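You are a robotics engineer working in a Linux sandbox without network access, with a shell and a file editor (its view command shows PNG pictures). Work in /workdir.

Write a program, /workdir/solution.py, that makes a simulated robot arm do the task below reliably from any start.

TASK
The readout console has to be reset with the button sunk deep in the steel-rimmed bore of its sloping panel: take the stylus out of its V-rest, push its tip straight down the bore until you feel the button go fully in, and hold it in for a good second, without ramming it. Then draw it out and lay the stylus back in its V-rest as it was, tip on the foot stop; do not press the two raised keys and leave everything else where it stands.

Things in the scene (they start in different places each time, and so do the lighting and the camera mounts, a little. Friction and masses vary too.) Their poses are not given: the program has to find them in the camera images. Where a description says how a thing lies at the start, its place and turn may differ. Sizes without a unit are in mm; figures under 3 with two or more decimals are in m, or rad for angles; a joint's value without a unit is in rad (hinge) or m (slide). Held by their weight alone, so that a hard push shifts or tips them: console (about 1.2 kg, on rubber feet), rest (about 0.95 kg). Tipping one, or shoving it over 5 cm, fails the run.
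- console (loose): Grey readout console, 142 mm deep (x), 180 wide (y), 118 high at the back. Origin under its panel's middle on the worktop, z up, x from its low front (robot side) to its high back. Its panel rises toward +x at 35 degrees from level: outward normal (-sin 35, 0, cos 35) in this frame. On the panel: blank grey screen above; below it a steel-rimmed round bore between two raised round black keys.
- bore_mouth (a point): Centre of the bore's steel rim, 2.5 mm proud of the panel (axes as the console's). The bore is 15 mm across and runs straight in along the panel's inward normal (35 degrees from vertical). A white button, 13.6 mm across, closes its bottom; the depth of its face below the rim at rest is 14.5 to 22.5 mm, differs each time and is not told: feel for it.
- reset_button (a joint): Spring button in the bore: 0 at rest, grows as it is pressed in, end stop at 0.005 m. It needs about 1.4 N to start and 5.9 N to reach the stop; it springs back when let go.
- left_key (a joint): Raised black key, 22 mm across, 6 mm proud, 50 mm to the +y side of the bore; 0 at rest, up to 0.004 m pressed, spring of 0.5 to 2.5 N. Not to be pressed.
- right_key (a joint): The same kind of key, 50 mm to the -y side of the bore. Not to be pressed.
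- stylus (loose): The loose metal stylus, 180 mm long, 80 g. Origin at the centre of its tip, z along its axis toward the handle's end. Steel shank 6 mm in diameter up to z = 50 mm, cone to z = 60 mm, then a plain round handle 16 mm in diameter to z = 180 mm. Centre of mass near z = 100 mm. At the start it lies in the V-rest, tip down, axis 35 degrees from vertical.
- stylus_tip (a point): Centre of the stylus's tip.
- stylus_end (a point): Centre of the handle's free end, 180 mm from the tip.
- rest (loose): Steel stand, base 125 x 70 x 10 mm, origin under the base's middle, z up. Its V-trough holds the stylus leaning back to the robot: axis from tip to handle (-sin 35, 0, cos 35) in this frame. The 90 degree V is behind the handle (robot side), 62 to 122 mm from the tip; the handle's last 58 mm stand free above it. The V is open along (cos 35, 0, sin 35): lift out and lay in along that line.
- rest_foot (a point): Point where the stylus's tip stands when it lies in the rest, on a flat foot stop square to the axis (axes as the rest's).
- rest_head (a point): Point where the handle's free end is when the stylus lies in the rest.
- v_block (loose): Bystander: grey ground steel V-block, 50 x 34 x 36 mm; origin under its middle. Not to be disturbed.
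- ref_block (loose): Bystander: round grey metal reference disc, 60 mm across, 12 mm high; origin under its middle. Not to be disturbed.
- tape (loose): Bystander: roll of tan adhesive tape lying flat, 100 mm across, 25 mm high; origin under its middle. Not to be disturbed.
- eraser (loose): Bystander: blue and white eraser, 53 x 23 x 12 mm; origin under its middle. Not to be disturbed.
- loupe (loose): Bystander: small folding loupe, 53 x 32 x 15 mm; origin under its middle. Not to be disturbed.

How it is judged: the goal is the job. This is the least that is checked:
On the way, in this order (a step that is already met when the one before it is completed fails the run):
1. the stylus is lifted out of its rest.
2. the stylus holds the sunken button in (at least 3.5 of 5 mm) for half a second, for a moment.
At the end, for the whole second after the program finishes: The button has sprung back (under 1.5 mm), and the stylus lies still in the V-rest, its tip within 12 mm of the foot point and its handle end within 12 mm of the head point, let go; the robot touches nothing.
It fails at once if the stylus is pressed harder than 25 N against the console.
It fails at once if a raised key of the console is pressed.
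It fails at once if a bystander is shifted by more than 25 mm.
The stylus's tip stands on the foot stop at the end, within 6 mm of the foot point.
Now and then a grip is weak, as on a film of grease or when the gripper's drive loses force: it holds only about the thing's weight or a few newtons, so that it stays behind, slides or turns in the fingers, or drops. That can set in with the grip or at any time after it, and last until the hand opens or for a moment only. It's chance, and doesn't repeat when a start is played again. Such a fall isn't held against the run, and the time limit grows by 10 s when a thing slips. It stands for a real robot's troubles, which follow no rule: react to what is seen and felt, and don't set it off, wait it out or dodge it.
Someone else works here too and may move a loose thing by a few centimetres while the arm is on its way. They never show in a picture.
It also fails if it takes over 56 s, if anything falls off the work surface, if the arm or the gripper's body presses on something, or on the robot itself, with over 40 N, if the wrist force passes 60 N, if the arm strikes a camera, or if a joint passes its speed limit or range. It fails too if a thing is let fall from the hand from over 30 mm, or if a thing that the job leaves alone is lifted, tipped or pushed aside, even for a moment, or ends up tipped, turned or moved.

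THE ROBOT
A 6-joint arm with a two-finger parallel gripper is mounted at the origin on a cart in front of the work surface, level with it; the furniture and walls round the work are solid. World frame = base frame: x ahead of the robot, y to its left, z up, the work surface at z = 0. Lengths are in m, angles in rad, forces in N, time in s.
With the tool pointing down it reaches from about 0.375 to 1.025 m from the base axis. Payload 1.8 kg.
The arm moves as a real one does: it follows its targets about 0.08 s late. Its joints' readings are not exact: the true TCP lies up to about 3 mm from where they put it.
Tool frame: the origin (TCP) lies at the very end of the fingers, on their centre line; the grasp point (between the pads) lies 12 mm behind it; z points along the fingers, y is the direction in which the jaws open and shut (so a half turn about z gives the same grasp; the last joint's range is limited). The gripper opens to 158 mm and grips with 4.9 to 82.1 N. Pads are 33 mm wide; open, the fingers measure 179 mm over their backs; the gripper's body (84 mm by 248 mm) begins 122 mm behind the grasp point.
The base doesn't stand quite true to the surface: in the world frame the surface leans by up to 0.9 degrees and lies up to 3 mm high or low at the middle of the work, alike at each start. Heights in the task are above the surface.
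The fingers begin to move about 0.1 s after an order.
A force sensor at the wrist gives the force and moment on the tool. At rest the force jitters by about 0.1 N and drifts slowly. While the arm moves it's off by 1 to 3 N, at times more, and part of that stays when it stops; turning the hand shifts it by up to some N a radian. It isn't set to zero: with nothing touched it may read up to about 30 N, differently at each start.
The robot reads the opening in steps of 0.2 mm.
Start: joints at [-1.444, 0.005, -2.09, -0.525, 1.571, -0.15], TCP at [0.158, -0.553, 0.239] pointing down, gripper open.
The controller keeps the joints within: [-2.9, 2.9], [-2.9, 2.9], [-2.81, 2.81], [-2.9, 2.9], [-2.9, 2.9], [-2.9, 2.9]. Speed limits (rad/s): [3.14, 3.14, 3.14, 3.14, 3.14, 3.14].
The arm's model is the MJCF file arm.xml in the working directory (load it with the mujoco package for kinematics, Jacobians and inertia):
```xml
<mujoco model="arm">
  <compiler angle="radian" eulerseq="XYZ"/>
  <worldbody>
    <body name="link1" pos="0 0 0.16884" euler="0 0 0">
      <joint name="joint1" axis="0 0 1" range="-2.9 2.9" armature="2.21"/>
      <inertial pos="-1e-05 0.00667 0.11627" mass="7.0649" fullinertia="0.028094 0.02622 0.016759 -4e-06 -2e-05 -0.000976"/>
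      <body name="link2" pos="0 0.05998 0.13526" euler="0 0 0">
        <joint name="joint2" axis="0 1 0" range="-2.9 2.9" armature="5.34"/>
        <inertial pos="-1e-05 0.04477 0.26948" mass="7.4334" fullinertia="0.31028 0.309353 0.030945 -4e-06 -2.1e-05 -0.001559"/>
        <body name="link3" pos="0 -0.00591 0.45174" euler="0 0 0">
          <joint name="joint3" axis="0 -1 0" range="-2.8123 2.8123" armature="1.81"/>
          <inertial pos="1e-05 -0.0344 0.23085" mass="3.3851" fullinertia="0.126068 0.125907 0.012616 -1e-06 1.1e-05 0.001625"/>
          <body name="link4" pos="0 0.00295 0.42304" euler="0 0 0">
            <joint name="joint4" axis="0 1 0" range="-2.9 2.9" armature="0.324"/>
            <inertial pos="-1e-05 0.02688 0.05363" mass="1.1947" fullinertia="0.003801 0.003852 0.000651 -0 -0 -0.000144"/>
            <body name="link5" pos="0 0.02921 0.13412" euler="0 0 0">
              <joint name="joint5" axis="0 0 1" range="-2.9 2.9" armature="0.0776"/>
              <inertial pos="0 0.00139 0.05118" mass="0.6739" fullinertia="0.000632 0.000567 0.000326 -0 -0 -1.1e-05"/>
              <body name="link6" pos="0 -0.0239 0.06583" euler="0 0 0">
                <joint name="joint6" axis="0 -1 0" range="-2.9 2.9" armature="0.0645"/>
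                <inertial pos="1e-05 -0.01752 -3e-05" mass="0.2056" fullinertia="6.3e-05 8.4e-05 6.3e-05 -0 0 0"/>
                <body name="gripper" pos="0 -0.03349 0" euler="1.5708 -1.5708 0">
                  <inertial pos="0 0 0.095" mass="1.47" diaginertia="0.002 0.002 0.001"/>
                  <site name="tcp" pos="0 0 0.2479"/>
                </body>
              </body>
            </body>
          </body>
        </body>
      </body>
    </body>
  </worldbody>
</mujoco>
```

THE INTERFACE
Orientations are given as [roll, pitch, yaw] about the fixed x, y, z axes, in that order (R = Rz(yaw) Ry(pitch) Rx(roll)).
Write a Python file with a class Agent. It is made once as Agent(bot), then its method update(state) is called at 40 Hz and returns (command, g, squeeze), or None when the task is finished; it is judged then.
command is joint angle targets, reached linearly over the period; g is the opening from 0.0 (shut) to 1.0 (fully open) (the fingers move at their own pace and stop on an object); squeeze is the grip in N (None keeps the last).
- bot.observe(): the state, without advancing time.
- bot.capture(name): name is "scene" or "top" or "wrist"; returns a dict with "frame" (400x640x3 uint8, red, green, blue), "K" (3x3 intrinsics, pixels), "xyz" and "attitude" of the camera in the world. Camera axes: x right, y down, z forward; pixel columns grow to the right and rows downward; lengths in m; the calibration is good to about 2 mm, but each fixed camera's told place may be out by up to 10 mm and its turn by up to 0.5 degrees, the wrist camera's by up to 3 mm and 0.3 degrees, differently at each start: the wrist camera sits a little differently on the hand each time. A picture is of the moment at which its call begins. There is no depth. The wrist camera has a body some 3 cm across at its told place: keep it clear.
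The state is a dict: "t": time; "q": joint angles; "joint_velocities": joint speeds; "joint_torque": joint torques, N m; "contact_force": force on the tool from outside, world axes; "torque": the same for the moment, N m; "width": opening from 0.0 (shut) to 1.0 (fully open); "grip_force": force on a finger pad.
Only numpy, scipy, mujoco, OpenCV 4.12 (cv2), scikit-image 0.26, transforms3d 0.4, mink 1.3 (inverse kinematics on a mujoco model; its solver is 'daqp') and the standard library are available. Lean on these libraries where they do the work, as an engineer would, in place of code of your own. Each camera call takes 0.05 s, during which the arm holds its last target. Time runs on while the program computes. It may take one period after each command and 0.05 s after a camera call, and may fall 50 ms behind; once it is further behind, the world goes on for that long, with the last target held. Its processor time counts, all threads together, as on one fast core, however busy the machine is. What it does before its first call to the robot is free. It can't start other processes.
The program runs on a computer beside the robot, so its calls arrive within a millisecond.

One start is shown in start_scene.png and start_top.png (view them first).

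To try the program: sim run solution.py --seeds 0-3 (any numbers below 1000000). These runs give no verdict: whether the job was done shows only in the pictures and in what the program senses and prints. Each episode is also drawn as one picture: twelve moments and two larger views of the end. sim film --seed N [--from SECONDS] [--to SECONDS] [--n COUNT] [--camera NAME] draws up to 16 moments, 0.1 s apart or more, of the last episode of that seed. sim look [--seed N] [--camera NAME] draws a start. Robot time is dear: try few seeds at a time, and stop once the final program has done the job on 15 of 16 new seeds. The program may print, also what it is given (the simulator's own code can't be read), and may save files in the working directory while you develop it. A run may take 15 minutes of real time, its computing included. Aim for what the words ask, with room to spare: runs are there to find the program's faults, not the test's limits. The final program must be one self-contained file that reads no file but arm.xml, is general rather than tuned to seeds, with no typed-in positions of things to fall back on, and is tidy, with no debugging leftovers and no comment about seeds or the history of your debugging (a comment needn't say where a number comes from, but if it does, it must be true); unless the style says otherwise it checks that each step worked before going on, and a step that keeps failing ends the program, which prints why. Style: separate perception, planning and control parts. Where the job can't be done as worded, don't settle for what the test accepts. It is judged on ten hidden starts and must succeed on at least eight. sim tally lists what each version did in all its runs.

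```bash
cd /workdir; ls -la; cat arm.xml | head -5; sim --help; nproc
```

View /workdir/start_scene.png

View /workdir/start_top.png

```text
total 532
drwxr-xr-x  3 agent agent   4096 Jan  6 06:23 .
drwxr-xr-x 23 root  root    4096 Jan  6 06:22 ..
-rw-r--r--  1 agent agent   2087 Jan  1  1970 arm.xml
drwxr-xr-x  2 agent agent   4096 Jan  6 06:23 pics
-rw-r--r--  1 agent agent 252948 Jan  1  1970 start_scene.png
-rw-r--r--  1 agent agent 272479 Jan  1  1970 start_top.png
<mujoco model="arm">
  <compiler angle="radian" eulerseq="XYZ"/>
  <worldbody>
    <body name="link1" pos="0 0 0.16884" euler="0 0 0">
      <joint name="joint1" axis="0 0 1" range="-2.9 2.9" armature="2.21"/>
usage: sim [-h] {run,look,film,tally} ...

positional arguments:
  {run,look,film,tally}

options:
  -h, --help            show this help message and exit
4
```

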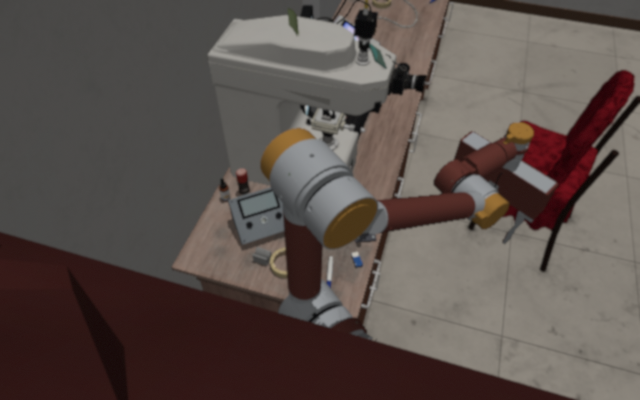

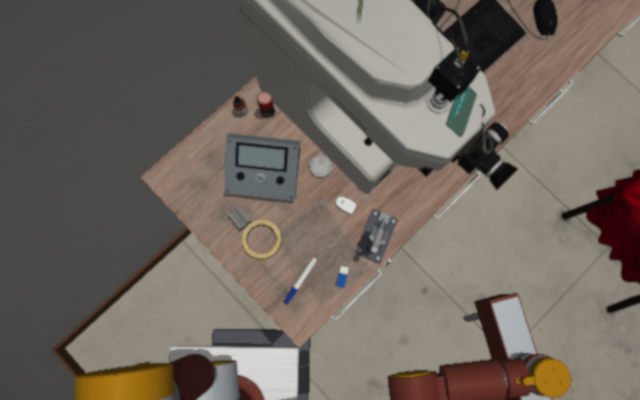

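```bash
cd /workdir; for c in run look film tally; do sim $c --help; done; ls pics; python -c "import mujoco,mink;print(mujoco.__version__)"; for s in 1 2 3 4 5 6; do sim look --seed $s --camera top; done
```

```text
usage: sim run [-h] [--seeds SEEDS] [--film] program

positional arguments:
  program

options:
  -h, --help     show this help message and exit
  --seeds SEEDS
  --film
usage: sim look [-h] [--seed SEED] [--camera CAMERA]

options:
  -h, --help       show this help message and exit
  --seed SEED
  --camera CAMERA
usage: sim film [-h] [--seed SEED] [--from START] [--to STOP] [--n N]
                [--camera CAMERA]

options:
  -h, --help       show this help message and exit
  --seed SEED
  --from START
  --to STOP
  --n N
  --camera CAMERA
usage: sim tally [-h] [program]

positional arguments:
  program

options:
  -h, --help  show this help message and exit
3.10.0
picture: /workdir/pics/look_1.png
picture: /workdir/pics/look_2.png
picture: /workdir/pics/look_3.png
picture: /workdir/pics/look_4.png
picture: /workdir/pics/look_5.png
picture: /workdir/pics/look_6.png
```

```bash
cd /workdir; python -c "
import cv2,numpy as np
ims=[cv2.imread(f'pics/look_{s}.png') for s in range(1,7)]
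print(ims[0].shape)
cv2.imwrite('m.png',np.vstack([np.hstack(ims[i:i+2]) for i in (0,2,4)]))"; sim look --seed 1 --camera wrist
```

View /workdir/m.png

View /workdir/pics/look_1.png

```text
(400, 640, 3)
picture: /workdir/pics/look_7.png
```

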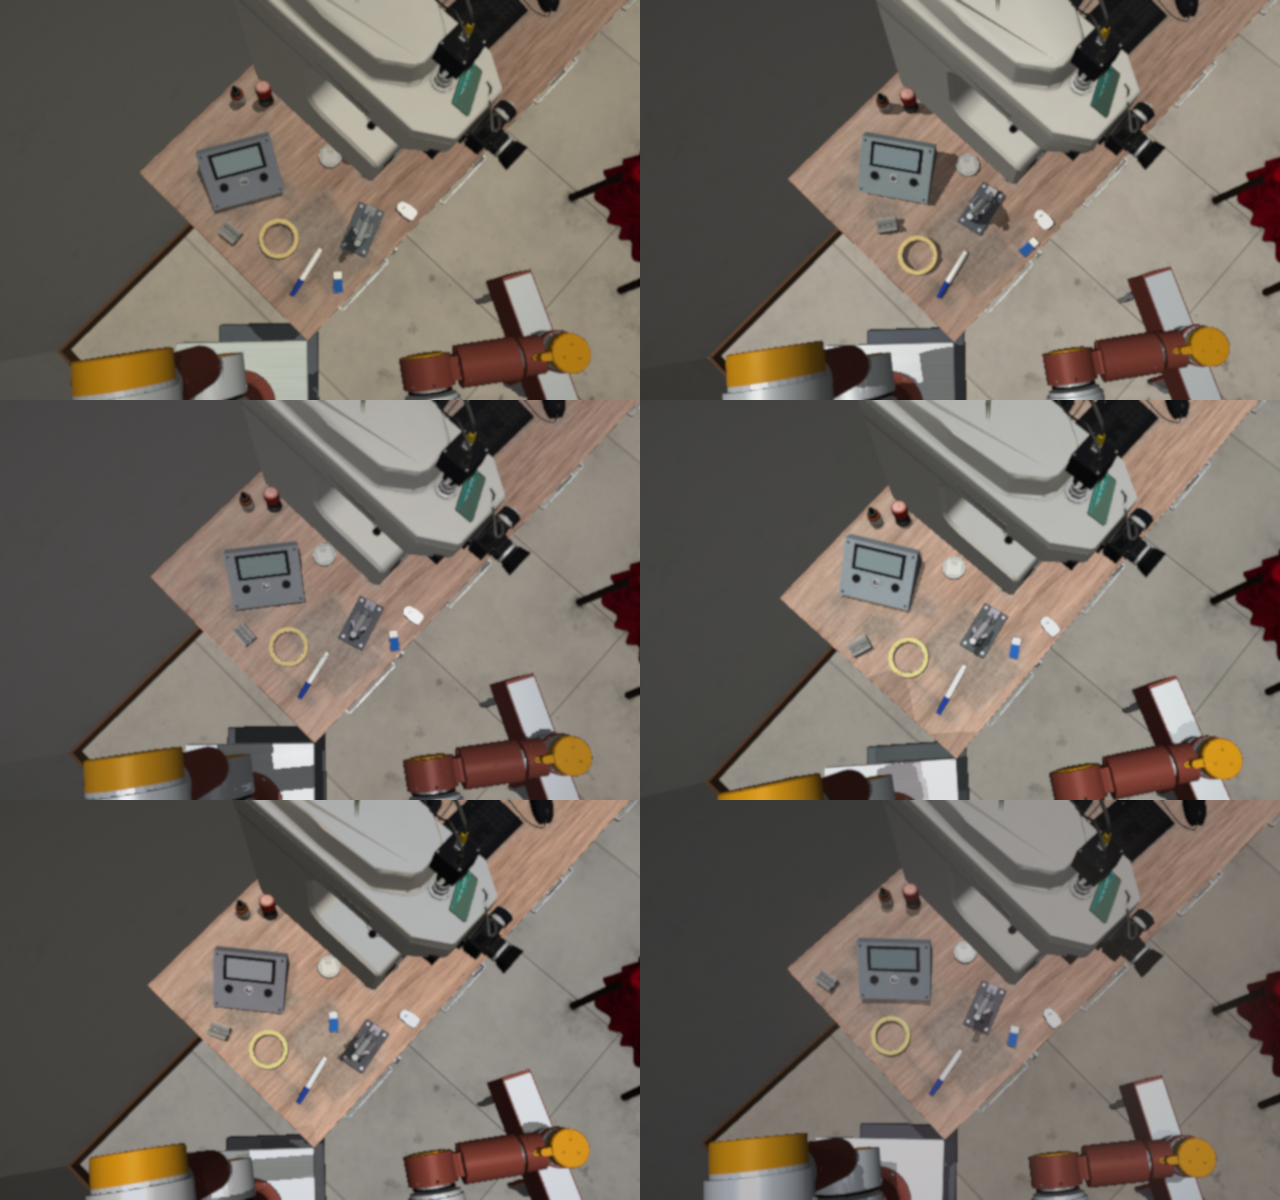

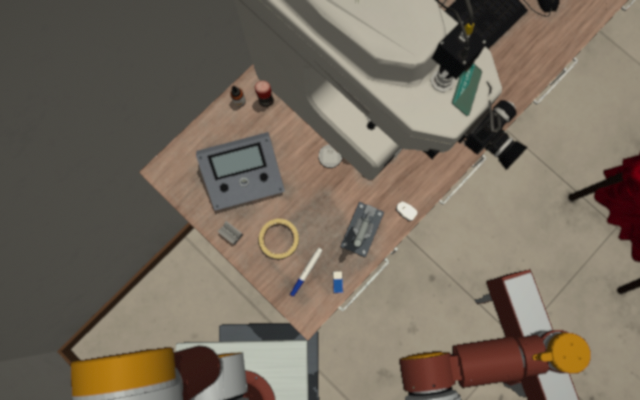

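```bash
cd /workdir; mkdir -p d; cat > p0.py <<'E'
import pickle,numpy as np,time,os
np.set_printoptions(precision=4,suppress=True)
class Agent:
    def __init__(s,bot):
        s.bot=bot
        st=bot.observe();print(st)
        d={n:bot.capture(n) for n in ('top','scene','wrist')}
        for n,c in d.items(): print(n,c['K'],c['xyz'],c['attitude'],list(c))
        d['st']=st
        pickle.dump(d,open('d/start_%d.pkl'%(time.time()*10),'wb'))
    def update(s,st): return None
E
sim run p0.py --seeds 1-2; ls d pics
```

View /workdir/pics/look_7.png

```text
seed 1: ran (1.45 s)
  peaks (forces smoothed over 0.04 s; joint_speed as a share of its limit): {'wrist_N': 0.28, 'joint_speed': 0.0}
  printed:
    {'t': 0.0, 'q': array([-1.4433,  0.0105, -2.0906, -0.5184,  1.571 , -0.1505]), 'joint_velocities': array([-0.0031, -0.    ,  0.0014,  0.0011, -0.0042,  0.0011]), 'joint_torque': array([ -0.3402, -24.6159,  30.8783,  -5.54  ,   0.0327,   0.0598]), 'contact_force': array([ 0.5656, -4.0292, -1.7728]), 'torque': array([0.0205, 0.0048, 0.015 ]), 'grip_force': 0.0, 'width': 1.000418039016975}
    top [[560.9976   0.     327.3206]
     [  0.     560.9976 198.2619]
     [  0.       0.       1.    ]] [ 0.2183 -0.2081  1.3988] [-2.9481  0.0065 -1.5896] ['frame', 'K', 'xyz', 'attitude']
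    scene [[508.986    0.     314.8031]
     [  0.     508.986  203.084 ]
     [  0.       0.       1.    ]] [-0.3865  0.2434  1.3485] [-2.4594  0.0187 -2.0395] ['frame', 'K', 'xyz', 'attitude']
    wrist [[282.5821   0.     319.9225]
     [  0.     282.5821 203.1456]
     [  0.       0.       1.    ]] [ 0.1543 -0.6263  0.4607] [ 2.9294  0.0019 -2.8623] ['frame', 'K', 'xyz', 'attitude']
seed 2: ran (1.45 s)
  peaks (forces smoothed over 0.04 s; joint_speed as a share of its limit): {'wrist_N': 0.28, 'joint_speed': 0.0}
  printed:
    {'t': 0.0, 'q': array([-1.4433,  0.0105, -2.0906, -0.5184,  1.571 , -0.1505]), 'joint_velocities': array([-0.0032, -0.0005,  0.0026,  0.0014, -0.0046, -0.0002]), 'joint_torque': array([ -0.3539, -24.6727,  30.8438,  -5.5509,  -0.0327,  -0.0466]), 'contact_force': array([-0.1675, -1.439 , -5.9207]), 'torque': array([ 0.0279, -0.0889,  0.0226]), 'grip_force': 0.0, 'width': 1.000418039016975}
    top [[560.9976   0.     327.3206]
     [  0.     560.9976 198.2619]
     [  0.       0.       1.    ]] [ 0.2077 -0.2177  1.4319] [-2.9274  0.017  -1.6002] ['frame', 'K', 'xyz', 'attitude']
    scene [[508.986    0.     314.8031]
     [  0.     508.986  203.084 ]
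     [  0.       0.       1.    ]] [-0.4104  0.2267  1.3539] [-2.4655  0.0157 -2.0472] ['frame', 'K', 'xyz', 'attitude']
    wrist [[282.5821   0.     319.9225]
     [  0.     282.5821 203.1456]
     [  0.       0.       1.    ]] [ 0.1543 -0.6263  0.4607] [ 2.9294  0.0019 -2.8623] ['frame', 'K', 'xyz', 'attitude']
2 run
d:
start_17992166734.pkl
start_17992166736.pkl

pics:
look_1.png
look_2.png
look_3.png
look_4.png
look_5.png
look_6.png
look_7.png
```

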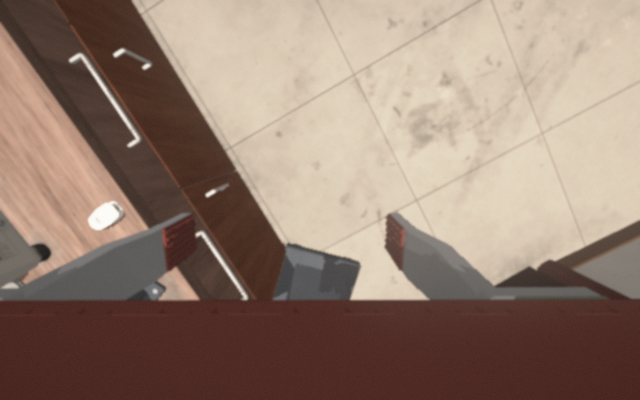

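```bash
cd /workdir; cat > c.py <<'E'
import pickle,glob,numpy as np,mujoco,cv2
from transforms3d.euler import euler2mat,mat2euler
np.set_printoptions(precision=4,suppress=True,linewidth=150)
m=mujoco.MjModel.from_xml_path('arm.xml');D=mujoco.MjData(m)
def fk(q):
    D.qpos[:]=q;mujoco.mj_kinematics(m,D);return D.site_xpos[0].copy(),D.site_xmat[0].reshape(3,3).copy()
def ray(c,u,v):
    return euler2mat(*c['attitude'])@np.linalg.solve(c['K'],[u,v,1.])
def onz(c,u,v,z):
    r=ray(c,u,v);return c['xyz']+r*(z-c['xyz'][2])/r[2]
def tri(obs):
    A=np.zeros((3,3));b=np.zeros(3)
    for c,u,v in obs:
        r=ray(c,u,v);r/=np.linalg.norm(r);P=np.eye(3)-np.outer(r,r);A+=P;b+=P@c['xyz']
    return np.linalg.solve(A,b)
E
python -c "
from c import *
d=pickle.load(open(sorted(glob.glob('d/start*'))[0],'rb'))
p,R=fk(d['st']['q']);print(p,R)
w=d['wrist'];print(R.T@(w['xyz']-p));print(R.T@euler2mat(*w['attitude']))
t=d['top']
for n,uv,z in [('bore',(244,182),.06),('rest',(362,228),.01),('corner',(141,172),0),('c2',(308,337),0),('c3',(252,66),0),('micro',(372,179),0)]: print(n,onz(t,*uv,z))
cv2.imwrite('m.png',np.vstack([cv2.resize(d[n]['frame'][:,:,::-1],None,fx=2,fy=2,interpolation=cv2.INTER_CUBIC) for n in ('top','scene')]))
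"
```

View /workdir/m.png

```text
[ 0.1576 -0.5504  0.2342] [[ 0.2745 -0.9616 -0.0013]
 [-0.9615 -0.2745  0.0118]
 [-0.0117 -0.002  -0.9999]]
[ 0.0694  0.0235 -0.2274]
[[ 0.0013 -0.98   -0.1992]
 [ 1.      0.0013  0.0003]
 [-0.0001 -0.1992  0.98  ]]
bore [ 0.5254 -0.0012  0.06  ]
rest [ 0.4132 -0.2893  0.01  ]
corner [0.5709 0.2733 0.    ]
c2 [ 0.1508 -0.1509  0.    ]
c3 [ 0.8559 -0.0101  0.    ]
micro [ 0.5404 -0.3193  0.    ]
```

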